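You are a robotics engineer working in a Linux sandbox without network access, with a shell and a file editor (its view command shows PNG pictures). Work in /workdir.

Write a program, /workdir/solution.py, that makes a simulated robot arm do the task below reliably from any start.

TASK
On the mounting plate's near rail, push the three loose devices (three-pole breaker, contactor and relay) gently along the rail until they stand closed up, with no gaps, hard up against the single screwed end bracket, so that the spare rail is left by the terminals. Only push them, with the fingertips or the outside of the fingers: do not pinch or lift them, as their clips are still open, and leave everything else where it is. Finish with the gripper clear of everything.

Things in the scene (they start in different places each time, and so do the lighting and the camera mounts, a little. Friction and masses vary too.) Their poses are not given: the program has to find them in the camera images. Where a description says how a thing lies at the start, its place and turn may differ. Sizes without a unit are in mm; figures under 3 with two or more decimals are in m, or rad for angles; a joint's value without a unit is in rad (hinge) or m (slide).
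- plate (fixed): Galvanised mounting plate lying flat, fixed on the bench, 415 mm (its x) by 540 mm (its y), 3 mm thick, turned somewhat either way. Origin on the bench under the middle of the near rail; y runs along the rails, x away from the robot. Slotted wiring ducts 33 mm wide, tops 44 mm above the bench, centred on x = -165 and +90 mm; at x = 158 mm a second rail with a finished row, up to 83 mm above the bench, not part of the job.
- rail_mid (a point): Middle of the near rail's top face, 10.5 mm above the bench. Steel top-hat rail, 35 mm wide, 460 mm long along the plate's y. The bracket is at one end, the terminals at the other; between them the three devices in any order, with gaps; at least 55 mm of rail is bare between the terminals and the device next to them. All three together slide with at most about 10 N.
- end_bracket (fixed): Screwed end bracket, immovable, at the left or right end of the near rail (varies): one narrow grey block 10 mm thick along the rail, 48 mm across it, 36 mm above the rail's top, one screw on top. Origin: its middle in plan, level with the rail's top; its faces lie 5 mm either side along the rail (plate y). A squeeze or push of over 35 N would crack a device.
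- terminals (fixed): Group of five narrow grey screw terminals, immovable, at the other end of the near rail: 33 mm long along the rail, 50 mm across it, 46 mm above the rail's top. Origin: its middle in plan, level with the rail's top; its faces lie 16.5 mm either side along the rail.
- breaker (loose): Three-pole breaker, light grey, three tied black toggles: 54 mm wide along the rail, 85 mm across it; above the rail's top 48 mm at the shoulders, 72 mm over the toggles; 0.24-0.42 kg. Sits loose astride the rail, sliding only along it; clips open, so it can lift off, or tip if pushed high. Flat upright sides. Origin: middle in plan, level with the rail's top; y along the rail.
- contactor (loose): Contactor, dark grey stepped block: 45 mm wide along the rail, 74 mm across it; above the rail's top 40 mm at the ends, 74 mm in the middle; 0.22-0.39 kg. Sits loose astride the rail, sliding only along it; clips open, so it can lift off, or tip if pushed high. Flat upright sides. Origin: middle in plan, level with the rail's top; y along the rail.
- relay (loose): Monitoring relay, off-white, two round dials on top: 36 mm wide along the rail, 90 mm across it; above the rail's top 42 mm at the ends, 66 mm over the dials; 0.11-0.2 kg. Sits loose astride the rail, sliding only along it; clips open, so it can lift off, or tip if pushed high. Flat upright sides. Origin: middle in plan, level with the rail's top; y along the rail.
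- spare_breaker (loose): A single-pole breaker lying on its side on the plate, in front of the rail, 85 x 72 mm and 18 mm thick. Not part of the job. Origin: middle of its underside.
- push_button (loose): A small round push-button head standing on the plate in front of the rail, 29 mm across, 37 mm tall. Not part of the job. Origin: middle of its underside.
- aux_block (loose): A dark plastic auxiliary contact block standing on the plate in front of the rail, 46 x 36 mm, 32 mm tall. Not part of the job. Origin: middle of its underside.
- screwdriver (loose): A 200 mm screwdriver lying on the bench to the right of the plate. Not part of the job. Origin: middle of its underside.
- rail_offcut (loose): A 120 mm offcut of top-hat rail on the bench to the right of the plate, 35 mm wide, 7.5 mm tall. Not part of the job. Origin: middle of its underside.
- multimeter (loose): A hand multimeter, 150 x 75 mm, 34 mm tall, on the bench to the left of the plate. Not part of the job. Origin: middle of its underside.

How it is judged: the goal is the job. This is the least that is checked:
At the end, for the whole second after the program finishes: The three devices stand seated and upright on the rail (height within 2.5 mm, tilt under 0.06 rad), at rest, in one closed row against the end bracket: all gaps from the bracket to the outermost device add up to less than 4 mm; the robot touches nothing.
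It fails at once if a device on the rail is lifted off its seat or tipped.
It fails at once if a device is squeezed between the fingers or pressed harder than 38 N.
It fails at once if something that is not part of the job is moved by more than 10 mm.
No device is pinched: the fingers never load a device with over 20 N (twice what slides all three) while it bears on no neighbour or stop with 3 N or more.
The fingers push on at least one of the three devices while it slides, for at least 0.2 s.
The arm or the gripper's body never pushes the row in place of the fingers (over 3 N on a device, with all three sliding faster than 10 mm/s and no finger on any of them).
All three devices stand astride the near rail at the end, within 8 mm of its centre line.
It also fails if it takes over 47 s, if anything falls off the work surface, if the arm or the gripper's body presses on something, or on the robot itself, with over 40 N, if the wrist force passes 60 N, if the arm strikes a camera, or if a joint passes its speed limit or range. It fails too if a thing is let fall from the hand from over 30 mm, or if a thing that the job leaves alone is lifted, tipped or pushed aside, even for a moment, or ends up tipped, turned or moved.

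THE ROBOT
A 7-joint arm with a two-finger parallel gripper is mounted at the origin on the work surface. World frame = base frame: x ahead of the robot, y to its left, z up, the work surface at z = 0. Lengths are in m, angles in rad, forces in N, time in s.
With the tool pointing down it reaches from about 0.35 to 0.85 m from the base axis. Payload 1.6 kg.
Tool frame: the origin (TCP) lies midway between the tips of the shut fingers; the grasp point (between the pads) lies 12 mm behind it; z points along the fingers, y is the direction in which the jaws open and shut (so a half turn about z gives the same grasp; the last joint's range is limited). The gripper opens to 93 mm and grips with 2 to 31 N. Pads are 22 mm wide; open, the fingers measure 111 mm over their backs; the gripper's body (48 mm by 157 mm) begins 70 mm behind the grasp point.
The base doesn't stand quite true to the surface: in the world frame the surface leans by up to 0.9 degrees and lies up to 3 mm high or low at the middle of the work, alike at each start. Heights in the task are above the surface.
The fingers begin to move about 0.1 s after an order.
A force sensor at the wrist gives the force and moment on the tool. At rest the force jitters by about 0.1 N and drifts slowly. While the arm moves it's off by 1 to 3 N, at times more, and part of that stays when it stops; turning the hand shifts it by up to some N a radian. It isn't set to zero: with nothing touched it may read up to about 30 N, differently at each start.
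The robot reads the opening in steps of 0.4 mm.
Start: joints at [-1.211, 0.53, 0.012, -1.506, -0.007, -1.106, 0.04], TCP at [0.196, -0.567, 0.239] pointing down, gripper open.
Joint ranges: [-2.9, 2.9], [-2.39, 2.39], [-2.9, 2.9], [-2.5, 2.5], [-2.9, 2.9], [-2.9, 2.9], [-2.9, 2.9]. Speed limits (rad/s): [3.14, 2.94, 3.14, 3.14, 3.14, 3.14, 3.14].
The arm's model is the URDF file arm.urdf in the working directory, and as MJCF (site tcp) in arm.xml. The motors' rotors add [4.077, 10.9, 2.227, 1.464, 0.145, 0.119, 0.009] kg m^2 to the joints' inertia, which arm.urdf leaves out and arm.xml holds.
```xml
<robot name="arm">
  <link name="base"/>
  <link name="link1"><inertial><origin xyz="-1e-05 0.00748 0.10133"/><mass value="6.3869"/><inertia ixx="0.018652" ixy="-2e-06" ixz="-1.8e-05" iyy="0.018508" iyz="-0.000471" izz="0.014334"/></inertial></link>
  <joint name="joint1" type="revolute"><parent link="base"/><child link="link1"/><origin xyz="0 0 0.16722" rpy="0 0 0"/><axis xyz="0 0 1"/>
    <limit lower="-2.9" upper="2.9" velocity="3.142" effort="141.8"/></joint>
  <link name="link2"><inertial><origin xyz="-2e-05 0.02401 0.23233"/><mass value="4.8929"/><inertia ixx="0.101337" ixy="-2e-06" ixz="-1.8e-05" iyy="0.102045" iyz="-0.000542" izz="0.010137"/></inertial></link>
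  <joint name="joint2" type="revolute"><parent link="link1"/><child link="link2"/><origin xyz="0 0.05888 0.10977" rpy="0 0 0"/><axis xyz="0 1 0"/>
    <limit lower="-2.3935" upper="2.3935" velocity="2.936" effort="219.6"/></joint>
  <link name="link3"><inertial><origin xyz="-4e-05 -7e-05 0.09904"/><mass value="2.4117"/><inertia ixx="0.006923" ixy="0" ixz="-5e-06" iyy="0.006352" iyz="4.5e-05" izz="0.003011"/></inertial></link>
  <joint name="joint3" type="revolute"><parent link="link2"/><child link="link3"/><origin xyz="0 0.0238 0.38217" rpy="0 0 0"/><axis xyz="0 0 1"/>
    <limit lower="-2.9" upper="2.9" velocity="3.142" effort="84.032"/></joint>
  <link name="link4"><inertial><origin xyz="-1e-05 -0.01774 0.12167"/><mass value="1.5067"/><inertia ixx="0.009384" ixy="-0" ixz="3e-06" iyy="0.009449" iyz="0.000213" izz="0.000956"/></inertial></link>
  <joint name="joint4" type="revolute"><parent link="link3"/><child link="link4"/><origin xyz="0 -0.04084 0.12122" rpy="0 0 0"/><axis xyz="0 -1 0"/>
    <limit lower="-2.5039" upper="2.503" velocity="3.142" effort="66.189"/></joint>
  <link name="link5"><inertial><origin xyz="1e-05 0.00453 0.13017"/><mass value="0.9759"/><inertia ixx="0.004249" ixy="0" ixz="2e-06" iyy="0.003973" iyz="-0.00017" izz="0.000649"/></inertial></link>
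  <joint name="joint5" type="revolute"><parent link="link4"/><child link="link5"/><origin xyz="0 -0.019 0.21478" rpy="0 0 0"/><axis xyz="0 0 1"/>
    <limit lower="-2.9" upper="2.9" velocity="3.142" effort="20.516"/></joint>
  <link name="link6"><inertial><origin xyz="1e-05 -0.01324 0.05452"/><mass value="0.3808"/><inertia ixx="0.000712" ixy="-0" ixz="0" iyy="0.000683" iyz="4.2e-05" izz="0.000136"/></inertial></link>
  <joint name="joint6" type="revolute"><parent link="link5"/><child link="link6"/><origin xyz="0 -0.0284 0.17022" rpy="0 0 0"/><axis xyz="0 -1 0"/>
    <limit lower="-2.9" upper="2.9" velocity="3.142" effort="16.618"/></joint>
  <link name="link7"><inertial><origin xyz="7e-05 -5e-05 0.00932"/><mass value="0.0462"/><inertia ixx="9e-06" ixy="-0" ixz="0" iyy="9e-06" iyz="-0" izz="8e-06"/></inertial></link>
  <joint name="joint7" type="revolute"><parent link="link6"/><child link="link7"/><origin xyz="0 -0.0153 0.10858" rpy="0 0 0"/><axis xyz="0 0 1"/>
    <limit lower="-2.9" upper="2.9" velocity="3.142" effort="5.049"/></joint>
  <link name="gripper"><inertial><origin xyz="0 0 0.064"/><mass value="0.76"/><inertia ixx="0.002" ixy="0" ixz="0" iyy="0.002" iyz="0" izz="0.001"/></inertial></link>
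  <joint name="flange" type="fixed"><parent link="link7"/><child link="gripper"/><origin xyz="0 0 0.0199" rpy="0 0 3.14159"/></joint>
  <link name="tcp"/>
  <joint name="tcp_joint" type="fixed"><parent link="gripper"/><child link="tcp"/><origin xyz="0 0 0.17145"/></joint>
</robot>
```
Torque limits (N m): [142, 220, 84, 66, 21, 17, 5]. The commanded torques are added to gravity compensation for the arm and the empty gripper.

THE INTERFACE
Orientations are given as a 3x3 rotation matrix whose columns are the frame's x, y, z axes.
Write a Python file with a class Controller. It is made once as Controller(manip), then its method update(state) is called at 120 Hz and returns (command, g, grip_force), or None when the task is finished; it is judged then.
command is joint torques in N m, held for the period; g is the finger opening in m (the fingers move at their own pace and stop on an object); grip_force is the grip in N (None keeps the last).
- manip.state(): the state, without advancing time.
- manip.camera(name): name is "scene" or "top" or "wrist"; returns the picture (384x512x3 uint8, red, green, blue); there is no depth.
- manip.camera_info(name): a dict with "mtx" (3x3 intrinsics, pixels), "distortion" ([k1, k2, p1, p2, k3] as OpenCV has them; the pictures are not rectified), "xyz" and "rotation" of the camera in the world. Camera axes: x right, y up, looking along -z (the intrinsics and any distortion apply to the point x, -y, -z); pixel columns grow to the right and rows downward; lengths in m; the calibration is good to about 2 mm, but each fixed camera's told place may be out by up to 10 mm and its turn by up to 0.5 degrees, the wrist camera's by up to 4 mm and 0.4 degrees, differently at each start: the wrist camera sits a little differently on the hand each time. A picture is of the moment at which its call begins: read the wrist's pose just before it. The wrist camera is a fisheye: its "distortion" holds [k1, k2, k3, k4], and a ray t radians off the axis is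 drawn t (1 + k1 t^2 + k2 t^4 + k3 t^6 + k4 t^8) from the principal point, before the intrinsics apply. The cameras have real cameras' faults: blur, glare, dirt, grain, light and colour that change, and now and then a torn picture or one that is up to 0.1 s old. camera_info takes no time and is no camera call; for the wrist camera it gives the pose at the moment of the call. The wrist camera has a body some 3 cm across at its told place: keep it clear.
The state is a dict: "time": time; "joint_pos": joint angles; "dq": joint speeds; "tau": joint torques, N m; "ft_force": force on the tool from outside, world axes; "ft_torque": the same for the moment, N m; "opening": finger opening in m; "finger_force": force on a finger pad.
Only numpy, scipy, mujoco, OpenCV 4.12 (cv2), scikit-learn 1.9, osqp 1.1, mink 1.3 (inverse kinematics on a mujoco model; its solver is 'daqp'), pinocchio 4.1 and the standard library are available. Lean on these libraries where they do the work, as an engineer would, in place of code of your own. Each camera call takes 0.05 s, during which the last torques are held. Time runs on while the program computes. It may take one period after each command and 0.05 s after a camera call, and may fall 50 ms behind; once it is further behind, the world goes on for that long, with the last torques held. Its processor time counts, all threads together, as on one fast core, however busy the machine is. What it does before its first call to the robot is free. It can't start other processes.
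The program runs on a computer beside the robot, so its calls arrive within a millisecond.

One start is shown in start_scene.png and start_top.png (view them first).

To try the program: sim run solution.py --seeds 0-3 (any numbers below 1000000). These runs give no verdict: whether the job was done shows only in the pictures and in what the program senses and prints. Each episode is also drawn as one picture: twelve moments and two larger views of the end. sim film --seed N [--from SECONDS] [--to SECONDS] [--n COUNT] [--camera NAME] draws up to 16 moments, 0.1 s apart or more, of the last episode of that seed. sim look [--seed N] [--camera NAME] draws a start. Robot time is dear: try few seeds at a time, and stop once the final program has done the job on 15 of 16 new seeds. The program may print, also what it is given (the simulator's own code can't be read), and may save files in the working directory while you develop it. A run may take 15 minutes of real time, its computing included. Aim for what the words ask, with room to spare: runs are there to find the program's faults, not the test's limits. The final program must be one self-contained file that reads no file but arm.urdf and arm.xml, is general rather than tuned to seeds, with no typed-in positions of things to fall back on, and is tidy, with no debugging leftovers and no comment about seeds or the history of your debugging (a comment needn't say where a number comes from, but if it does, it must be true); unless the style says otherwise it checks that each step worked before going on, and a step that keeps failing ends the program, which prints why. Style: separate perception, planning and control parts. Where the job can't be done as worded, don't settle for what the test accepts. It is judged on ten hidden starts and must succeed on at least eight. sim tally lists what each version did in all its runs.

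View /workdir/start_scene.png

View /workdir/start_top.png

```bash
cd /workdir; ls -la; cat arm.xml; sim --help; nproc
```

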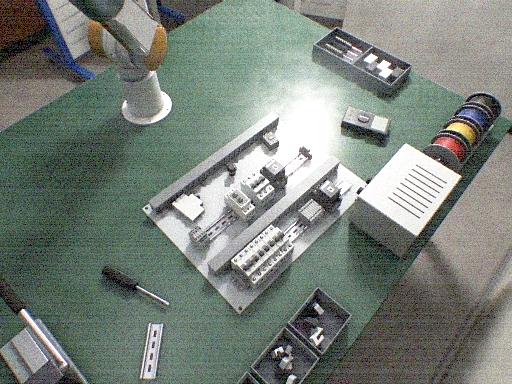

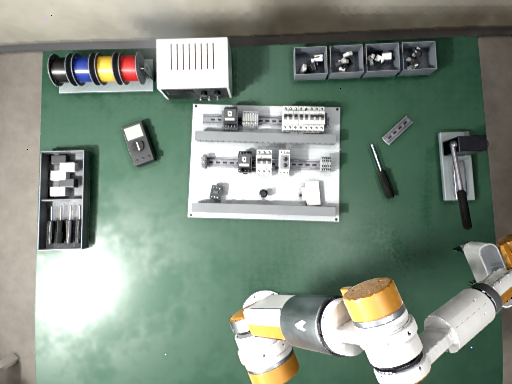

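```text
total 708
drwxr-xr-x  3 agent agent   4096 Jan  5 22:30 .
drwxr-xr-x 23 root  root    4096 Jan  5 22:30 ..
-rw-r--r--  1 agent agent   3467 Jan  1  1970 arm.urdf
-rw-r--r--  1 agent agent   2404 Jan  1  1970 arm.xml
drwxr-xr-x  2 agent agent   4096 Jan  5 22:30 pics
-rw-r--r--  1 agent agent 474563 Jan  1  1970 start_scene.png
-rw-r--r--  1 agent agent 228444 Jan  1  1970 start_top.png
<mujoco model="arm">
  <compiler angle="radian" eulerseq="XYZ"/>
  <worldbody>
    <body name="link1" pos="0 0 0.16722" euler="0 0 0">
      <joint name="joint1" axis="0 0 1" range="-2.9 2.9" armature="4.08"/>
      <inertial pos="-1e-05 0.00748 0.10133" mass="6.3869" fullinertia="0.018652 0.018508 0.014334 -2e-06 -1.8e-05 -0.000471"/>
      <body name="link2" pos="0 0.05888 0.10977" euler="0 0 0">
        <joint name="joint2" axis="0 1 0" range="-2.3935 2.3935" armature="10.9"/>
        <inertial pos="-2e-05 0.02401 0.23233" mass="4.8929" fullinertia="0.101337 0.102045 0.010137 -2e-06 -1.8e-05 -0.000542"/>
        <body name="link3" pos="0 0.0238 0.38217" euler="0 0 0">
          <joint name="joint3" axis="0 0 1" range="-2.9 2.9" armature="2.23"/>
          <inertial pos="-4e-05 -7e-05 0.09904" mass="2.4117" fullinertia="0.006923 0.006352 0.003011 0 -5e-06 4.5e-05"/>
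          <body name="link4" pos="0 -0.04084 0.12122" euler="0 0 0">
            <joint name="joint4" axis="0 -1 0" range="-2.5039 2.503" armature="1.46"/>
            <inertial pos="-1e-05 -0.01774 0.12167" mass="1.5067" fullinertia="0.009384 0.009449 0.000956 -0 3e-06 0.000213"/>
            <body name="link5" pos="0 -0.019 0.21478" euler="0 0 0">
              <joint name="joint5" axis="0 0 1" range="-2.9 2.9" armature="0.145"/>
              <inertial pos="1e-05 0.00453 0.13017" mass="0.9759" fullinertia="0.004249 0.003973 0.000649 0 2e-06 -0.00017"/>
              <body name="link6" pos="0 -0.0284 0.17022" euler="0 0 0">
                <joint name="joint6" axis="0 -1 0" range="-2.9 2.9" armature="0.119"/>
                <inertial pos="1e-05 -0.01324 0.05452" mass="0.3808" fullinertia="0.000712 0.000683 0.000136 -0 0 4.2e-05"/>
                <body name="link7" pos="0 -0.0153 0.10858" euler="0 0 0">
                  <joint name="joint7" axis="0 0 1" range="-2.9 2.9" armature="0.00913"/>
                  <inertial pos="7e-05 -5e-05 0.00932" mass="0.0462" fullinertia="9e-06 9e-06 8e-06 -0 0 -0"/>
                  <body name="gripper" pos="0 0 0.0199" euler="0 0 3.14159">
                    <inertial pos="0 0 0.064" mass="0.76" diaginertia="0.002 0.002 0.001"/>
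                    <site name="tcp" pos="0 0 0.17145"/>
                  </body>
                </body>
              </body>
            </body>
          </body>
        </body>
      </body>
    </body>
  </worldbody>
</mujoco>usage: sim [-h] {run,look,film,tally} ...

positional arguments:
  {run,look,film,tally}

options:
  -h, --help            show this help message and exit
4
```

```bash
cd /workdir; for c in run look film tally; do sim $c --help; done; ls pics; which python python3; python3 -c "import mujoco, cv2, mink; print(mujoco.__version__)"; python3 -c "import matplotlib"; python3 -c "import torch"; free -g
```

```bash
cd /workdir; time sim look --seed 1 --camera top; sim look --seed 1 --camera wrist; ls pics
```

```text
usage: sim run [-h] [--seeds SEEDS] [--film] program

positional arguments:
  program

options:
  -h, --help     show this help message and exit
  --seeds SEEDS
  --film
usage: sim look [-h] [--seed SEED] [--camera CAMERA]

options:
  -h, --help       show this help message and exit
  --seed SEED
  --camera CAMERA
usage: sim film [-h] [--seed SEED] [--from START] [--to STOP] [--n N]
                [--camera CAMERA]

options:
  -h, --help       show this help message and exit
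  --seed SEED
  --from START
  --to STOP
  --n N
  --camera CAMERA
usage: sim tally [-h] [program]

positional arguments:
  program

options:
  -h, --help  show this help message and exit
/bin/python
/bin/python3
3.10.0
               total        used        free      shared  buff/cache   available
Mem:               7           0           6           0           0           7
Swap:              0           0           0
Traceback (most recent call last):
  File "<string>", line 1, in <module>
    import matplotlib
ModuleNotFoundError: No module named 'matplotlib'
Traceback (most recent call last):
  File "<string>", line 1, in <module>
    import torch
ModuleNotFoundError: No module named 'torch'
```

```text
picture: /workdir/pics/look_1.png
picture: /workdir/pics/look_2.png
look_1.png
look_2.png

real	0m1.686s
user	0m0.022s
sys	0m0.007s
```

View /workdir/pics/look_1.png

View /workdir/pics/look_2.png

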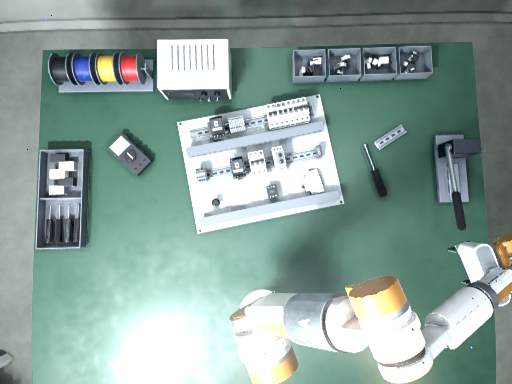

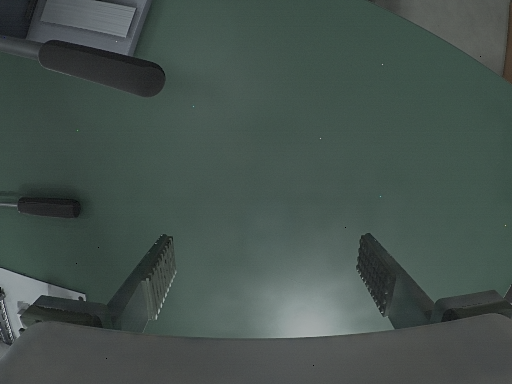

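```bash
cd /workdir; mkdir -p dev data looks; for s in $(seq 0 39); do p=$(sim look --seed $s --camera top | awk '{print $2}'); mv $p looks/top_$s.png; done
cat > dev/m.py <<E
import cv2,numpy as np
for k in range(2):
    ims=[cv2.resize(cv2.imread(f'looks/top_{s}.png')[70:260,150:380],None,fx=1.7,fy=1.7,interpolation=cv2.INTER_CUBIC) for s in range(20*k,20*k+20)]
    cv2.imwrite(f'dev/m{k}.png',np.vstack([np.hstack(ims[i*5:i*5+5]) for i in range(4)]))
E
python dev/m.py
cat > dev/p0.py <<E
import numpy as np,pickle
class Controller:
    def __init__(s,m):
        s.m=m
        np.set_printoptions(precision=4,suppress=True)
        print(m.state())
        for c in ('scene','top','wrist'): print(c,m.camera_info(c))
    def update(s,st): return None
E
sim run dev/p0.py --seeds 0-1
```

View /workdir/dev/m0.png

View /workdir/dev/m1.png

```text
seed 0: ran (1.3 s)
  peaks (forces smoothed over 0.04 s; joint_speed as a share of its limit): {'wrist_N': 0.01, 'joint_speed': 0.0}
  printed:
    {'time': 0.0, 'joint_pos': array([-1.2108,  0.5307,  0.0119, -1.5062, -0.0066, -1.1061,  0.0404]), 'dq': array([-0.0033, -0.0014, -0.0027, -0.0001,  0.0015,  0.005 ,  0.0005]), 'tau': array([  0.4081, -29.2634,  -1.1031,   8.6032,  -0.3926,   0.0074,
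             0.0233]), 'ft_force': array([  7.3335,  14.2897, -23.9477]), 'ft_torque': array([ 0.472 , -0.0213,  0.1299]), 'finger_force': 0.0, 'opening': 0.093234}
    scene {'mtx': array([[392.4  ,   0.   , 253.036],
           [  0.   , 392.4  , 173.66 ],
           [  0.   ,   0.   ,   1.   ]]), 'distortion': array([-0.,  0.,  0.,  0.,  0.]), 'xyz': array([ 0.9524, -0.484 ,  1.0113]), 'rotation': array([[ 0.7396, -0.5474,  0.3916],
           [ 0.6729,  0.612 , -0.4156],
           [-0.0121,  0.5709,  0.821 ]])}
    top {'mtx': array([[379.44,   0.  , 260.86],
           [  0.  , 379.44, 169.58],
           [  0.  ,   0.  ,   1.  ]]), 'distortion': array([ 0.16, -0.22,  0.  ,  0.  ,  0.  ]), 'xyz': array([0.3901, 0.0014, 1.3699]), 'rotation': array([[-0.0101,  0.9962, -0.087 ],
           [-0.9999, -0.0095,  0.0071],
           [ 0.0063,  0.0871,  0.9962]])}
    wrist {'mtx': array([[335.44,   0.  , 255.5 ],
           [  0.  , 335.2 , 191.5 ],
           [  0.  ,   0.  ,   1.  ]]), 'distortion': array([-0.012,  0.   ,  0.   ,  0.   ]), 'xyz': array([ 0.2257, -0.6333,  0.3892]), 'rotation': array([[-0.9454,  0.3135,  0.0887],
           [-0.3258, -0.9107, -0.2539],
           [ 0.0012, -0.2689,  0.9632]])}
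seed 1: ran (1.3 s)
  peaks (forces smoothed over 0.04 s; joint_speed as a share of its limit): {'wrist_N': 0.01, 'joint_speed': 0.0}
  printed:
    {'time': 0.0, 'joint_pos': array([-1.2108,  0.5307,  0.0119, -1.5062, -0.0066, -1.1061,  0.0404]), 'dq': array([-0.0028, -0.0002,  0.0035,  0.0027,  0.002 ,  0.0026,  0.0014]), 'tau': array([  0.4116, -29.238 ,  -1.0909,   8.6333,  -0.3701,   0.0171,
             0.0229]), 'ft_force': array([  2.1818, -13.4839,  -6.1715]), 'ft_torque': array([ 0.0371, -0.0152,  0.0294]), 'finger_force': 0.0, 'opening': 0.093234}
    scene {'mtx': array([[392.4  ,   0.   , 253.036],
           [  0.   , 392.4  , 173.66 ],
           [  0.   ,   0.   ,   1.   ]]), 'distortion': array([-0.,  0.,  0.,  0.,  0.]), 'xyz': array([ 0.9563, -0.5044,  0.9691]), 'rotation': array([[ 0.7525, -0.5264,  0.3958],
           [ 0.6586,  0.6067, -0.4452],
           [-0.0058,  0.5957,  0.8032]])}
    top {'mtx': array([[379.44,   0.  , 260.86],
           [  0.  , 379.44, 169.58],
           [  0.  ,   0.  ,   1.  ]]), 'distortion': array([ 0.16, -0.22,  0.  ,  0.  ,  0.  ]), 'xyz': array([0.3679, 0.0136, 1.388 ]), 'rotation': array([[-0.02  ,  0.9952, -0.0954],
           [-0.9998, -0.02  ,  0.001 ],
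           [-0.0009,  0.0954,  0.9954]])}
    wrist {'mtx': array([[335.44,   0.  , 255.5 ],
           [  0.  , 335.2 , 191.5 ],
           [  0.  ,   0.  ,   1.  ]]), 'distortion': array([-0.012,  0.   ,  0.   ,  0.   ]), 'xyz': array([ 0.2257, -0.6333,  0.3891]), 'rotation': array([[-0.9454,  0.3135,  0.0887],
           [-0.3258, -0.9107, -0.2539],
           [ 0.0012, -0.2689,  0.9632]])}
2 run
```

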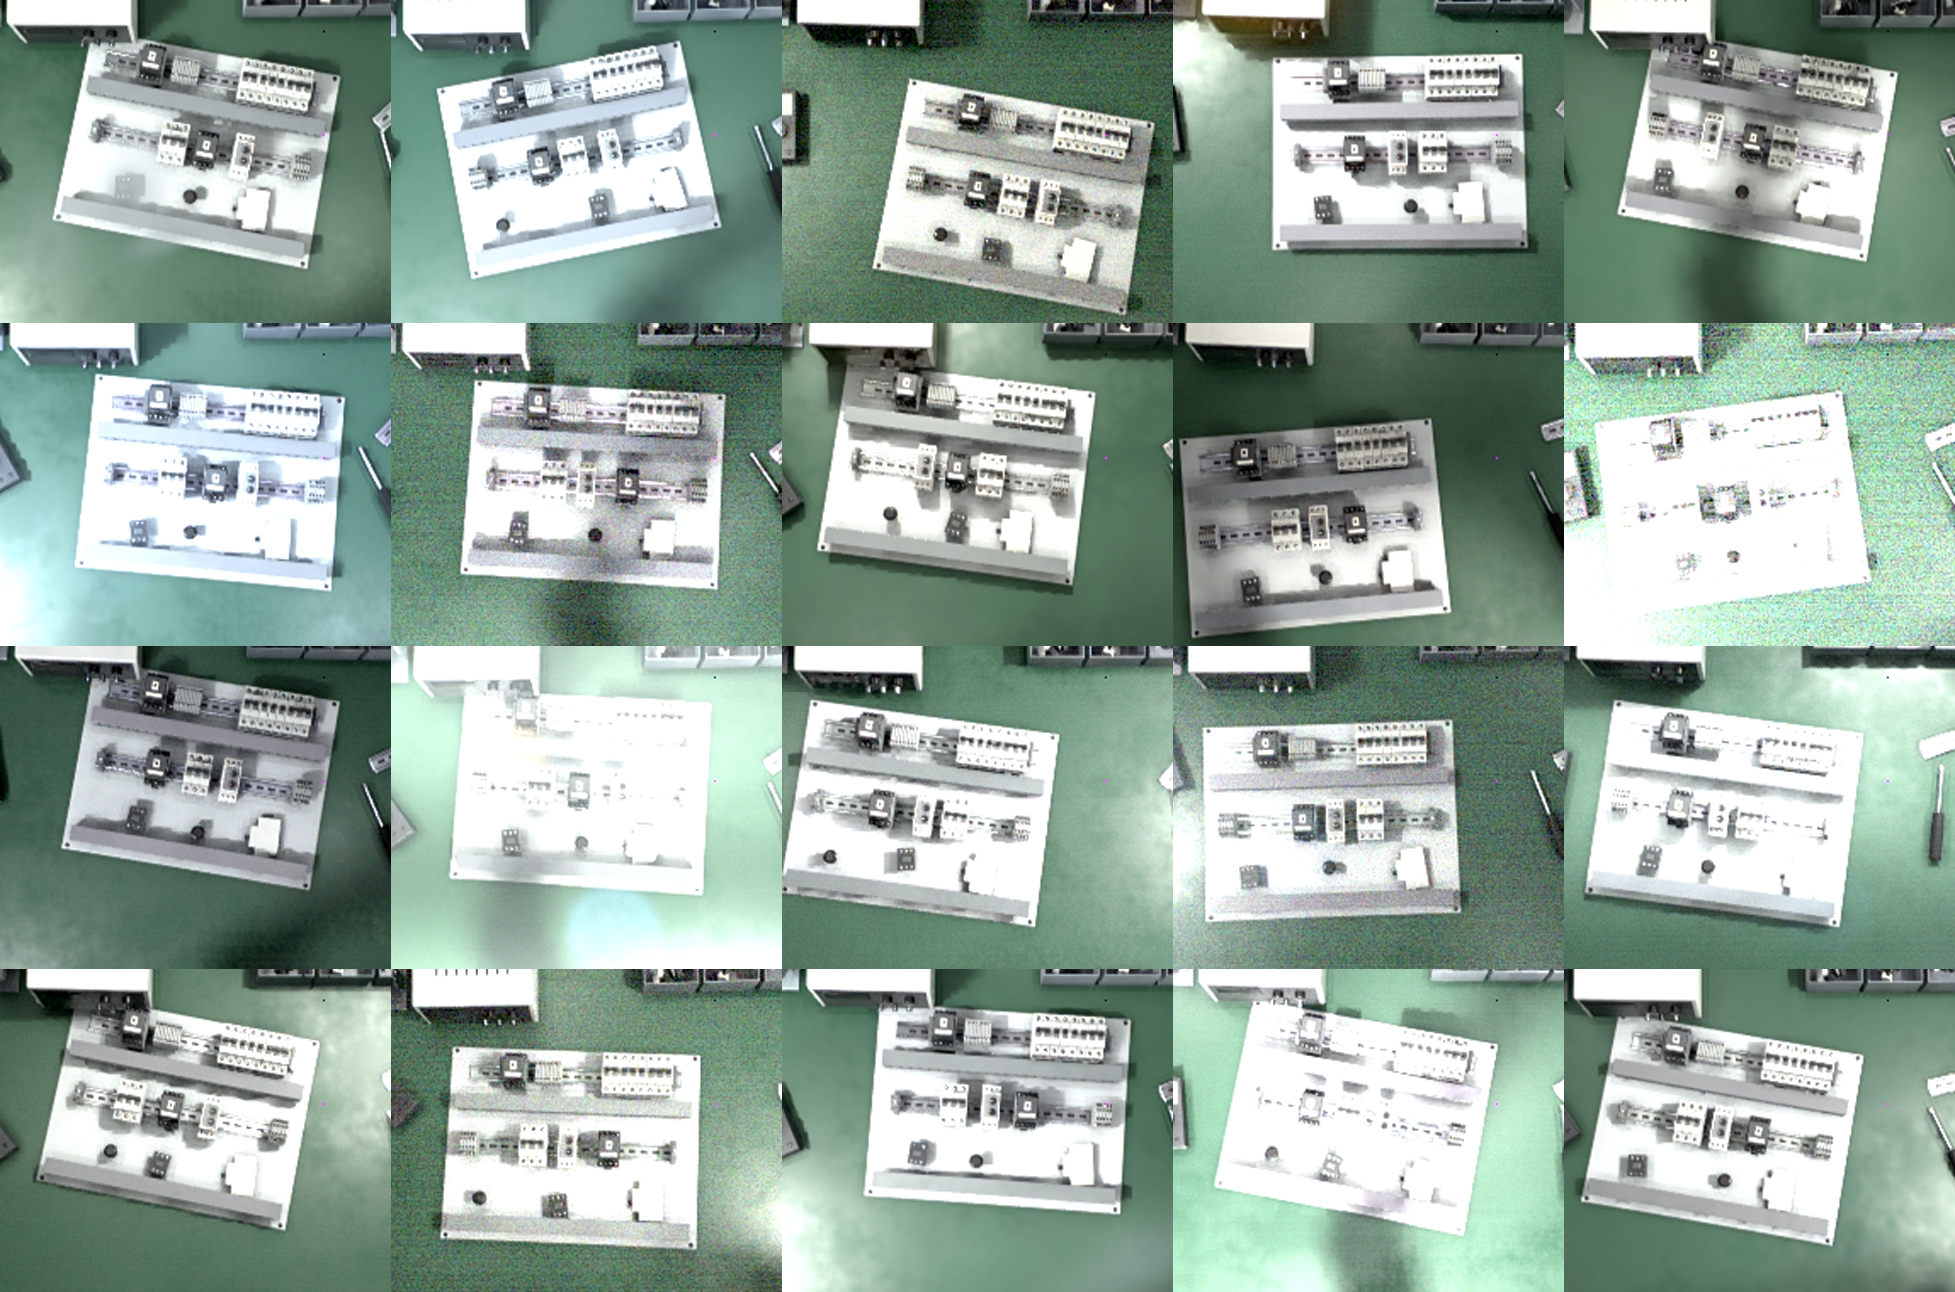

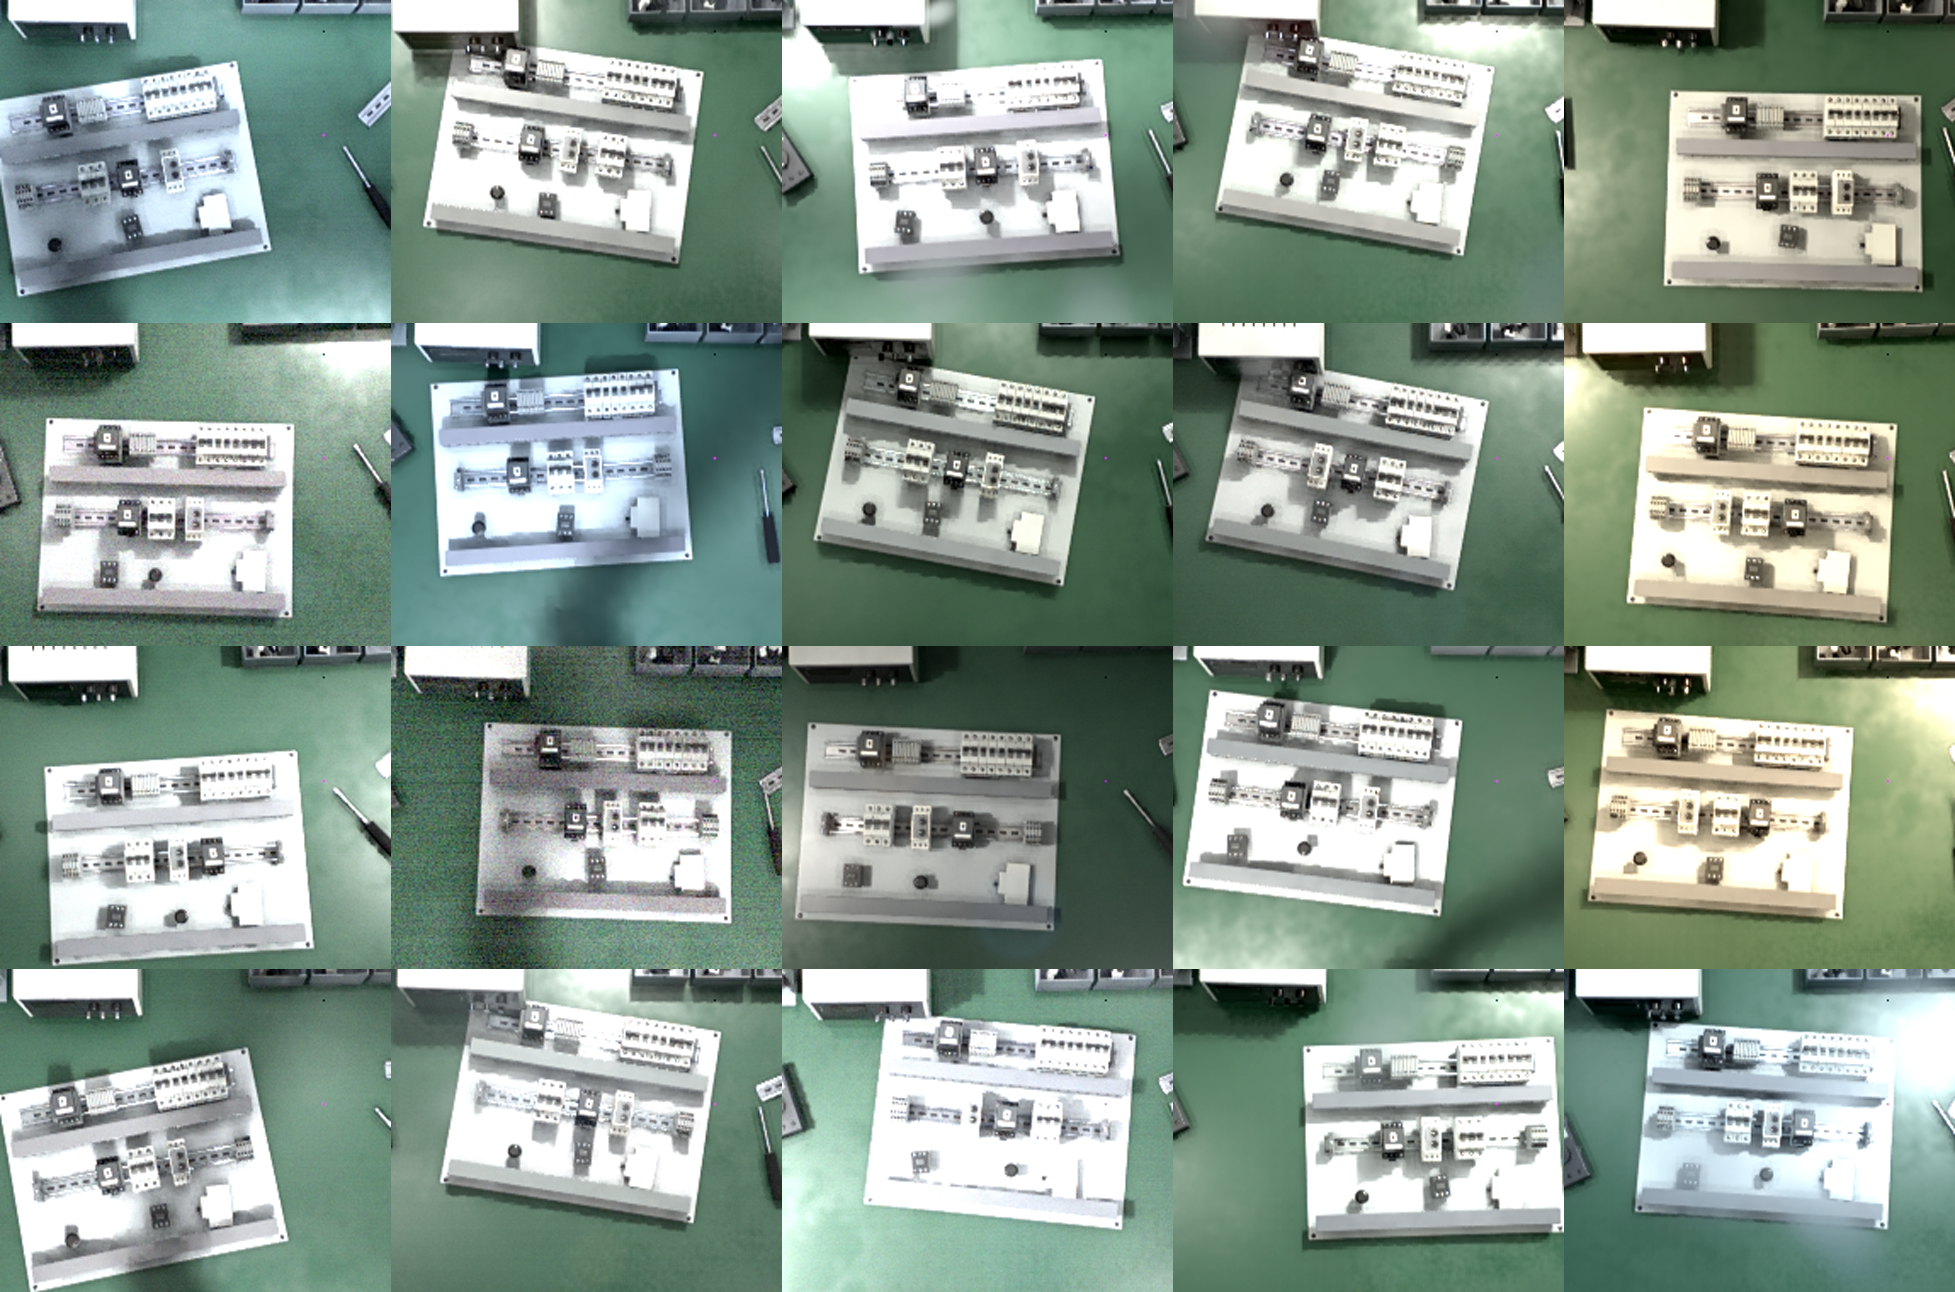

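```bash
cd /workdir; for s in 0 2 9 11 18 31 32 37; do for c in scene wrist; do p=$(sim look --seed $s --camera $c | awk '{print $2}'); mv $p looks/${c}_$s.png; done; done
cat > dev/m.py <<E
import cv2,numpy as np
S=[0,2,9,11,18,31,32,37]
ims=[cv2.imread(f'looks/{c}_{s}.png') for c in ('scene','wrist') for s in S]
cv2.imwrite(f'dev/m0.png',np.vstack([np.hstack(ims[i*4:i*4+4]) for i in range(4)]))
E
python dev/m.py
cat > dev/base.py <<'E'
import cv2, mujoco, numpy as np
from scipy.spatial.transform import Rotation
cv2.setNumThreads(1)

class View:
    def __init__(self, image, info, fisheye):
        self.image=image; self.mtx=np.asarray(info['mtx'],float); self.dist=np.asarray(info['distortion'],float)
        self.xyz=np.asarray(info['xyz'],float); self.rot=np.asarray(info['rotation'],float)*[1,-1,-1]; self.fisheye=fisheye
    def project(self, pts):
        p=(pts-self.xyz)@self.rot
        xy=p[...,:2]/np.maximum(p[...,2:],1e-3)
        r2=(xy**2).sum(-1,keepdims=True)
        if self.fisheye:
            r=np.sqrt(r2)+1e-12; t=np.arctan(r)
            xy=xy*t/r*np.polyval([*self.dist[::-1],1],t*t)
        else:
            k1,k2,p1,p2,k3=self.dist
            xy=xy*np.polyval([k3,k2,k1,1],np.minimum(r2,0.8))
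        return xy*self.mtx[[0,1],[0,1]]+self.mtx[:2,2]
    def sample(self, img, pts):
        uv=self.project(pts).astype(np.float32)
        return cv2.remap(img,uv,None,cv2.INTER_LINEAR,borderMode=cv2.BORDER_REPLICATE)

def coarse(views):
    step=0.004; n=330; c=np.array([0.6,0.0])
    a=(np.arange(n)-(n-1)/2)*step
    X,Y=np.meshgrid(a,a,indexing='ij')
    P=np.stack([X+c[0],Y+c[1],0*X+0.003],-1)
    maps=[]
    for v in views:
        im=cv2.GaussianBlur(v.image.astype(np.float32),(0,0),0.8)+12
        l=np.log(im)
        f=1.5*l[...,0]+0.5*l[...,2]-1.5*l[...,1]
        maps.append(v.sample(f,P))
    hx,hy=round(0.415/2/step),round(0.54/2/step)
    best=(-9,)
    for deg in np.arange(-24,24.1,1.0):
        M=cv2.getRotationMatrix2D(((n-1)/2,(n-1)/2),-deg,1)
        sc=0
        for m in maps:
            r=cv2.warpAffine(m,M,(n,n),borderMode=cv2.BORDER_REPLICATE)
            gx=cv2.blur(cv2.Sobel(r,-1,0,1),(5,1))/8; gy=cv2.blur(cv2.Sobel(r,-1,1,0),(1,5))/8
            gx=cv2.blur(gx/(abs(gx)+0.04),(2*hy,1)); gy=cv2.blur(gy/(abs(gy)+0.04),(1,2*hx))
            s=(np.roll(gx,hx,0)-np.roll(gx,-hx,0)+np.roll(gy,hy,1)-np.roll(gy,-hy,1))/4
            sc=sc+cv2.blur(cv2.dilate(s,np.ones((5,5))),(5,5))/len(maps)
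        sc=sc[hx:-hx,hy:-hy]
        i,j=np.unravel_index(sc.argmax(),sc.shape)
        if sc[i,j]>best[0]:
            t=np.radians(deg); R=np.array([[np.cos(t),-np.sin(t)],[np.sin(t),np.cos(t)]])
            best=(sc[i,j],c+R@[a[i+hx],a[j+hy]],t)
    return best
E
cat > dev/t1.py <<'E'
import sys,time; sys.path.insert(0,'dev')
from base import *
info={'mtx': [[379.44,0,260.86],[0,379.44,169.58],[0,0,1]],'distortion':[0.16,-0.22,0,0,0],'xyz':[0.38,0.005,1.375],'rotation':[[-0.0101,0.9962,-0.087],[-0.9999,-0.0095,0.0071],[0.0063,0.0871,0.9962]]}
ims=[]
for s in range(40):
    im=cv2.imread(f'looks/top_{s}.png'); v=View(im[...,::-1].copy(),info,False)
    t0=time.process_time(); sc,c,t=coarse([v]); print(s,round(sc,2),c.round(3),round(np.degrees(t)),round(time.process_time()-t0,2))
    R=Rotation.from_euler('z',t).as_matrix()
    uv=v.project(np.array([[-1,-1,0],[1,-1,0],[1,1,0],[-1,1,0]])*[.2075,.27,0]@R.T+[*c,0])
    cv2.polylines(im,[uv.round().astype(np.int32)],True,(0,0,255)); ims.append(im[70:260,150:380])
cv2.imwrite('dev/m1.png',np.vstack([np.hstack(ims[i*8:i*8+8]) for i in range(5)]))
E
python dev/t1.py
```

View /workdir/dev/m0.png

View /workdir/dev/m1.png

```text
0 0.81 [ 0.548 -0.025] -11 0.19
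1 0.82 [0.529 0.   ] 11 0.08
2 0.84 [ 0.447 -0.097] -10 0.08
3 0.85 [ 0.538 -0.082] 0 0.09
4 0.72 [ 0.558 -0.018] -11 0.09
5 0.84 [ 0.524 -0.05 ] -6 0.08
6 0.86 [ 0.519 -0.036] -4 0.08
7 0.79 [0.545 0.022] -8 0.09
8 0.88 [0.433 0.096] 5 0.08
9 0.66 [0.484 0.04 ] 7 0.08
10 0.74 [ 0.592 -0.033] -11 0.08
11 0.61 [ 0.557 -0.011] -4 0.08
12 0.84 [0.511 0.099] -8 0.08
13 0.74 [0.493 0.06 ] 1 0.08
14 0.81 [0.509 0.055] -8 0.08
15 0.68 [0.56  0.015] -12 0.08
16 0.82 [0.486 0.012] -3 0.08
17 0.84 [ 0.568 -0.063] -5 0.08
18 0.75 [0.551 0.008] -11 0.08
19 0.81 [0.524 0.058] -11 0.08
20 0.86 [0.49  0.122] 9 0.08
21 0.78 [0.545 0.026] -8 0.08
22 0.79 [ 0.512 -0.028] 4 0.08
23 0.67 [0.567 0.008] -11 0.08
24 0.86 [ 0.459 -0.089] -2 0.08
25 0.7 [0.451 0.039] -2 0.08
26 0.84 [0.548 0.035] 3 0.08
27 0.8 [0.55  0.028] -11 0.08
28 0.68 [0.55  0.024] -11 0.08
29 0.85 [ 0.459 -0.026] -5 0.08
30 0.85 [0.417 0.02 ] 3 0.08
31 0.82 [ 0.488 -0.058] -2 0.09
32 0.81 [0.482 0.08 ] -3 0.08
33 0.85 [0.531 0.075] -7 0.08
34 0.77 [0.507 0.058] -5 0.08
35 0.85 [0.44  0.097] 11 0.09
36 0.74 [ 0.568 -0.009] -9 0.09
37 0.81 [ 0.543 -0.068] -6 0.09
38 0.84 [ 0.503 -0.153] 2 0.09
39 0.6 [ 0.532 -0.033] -4 0.09
```

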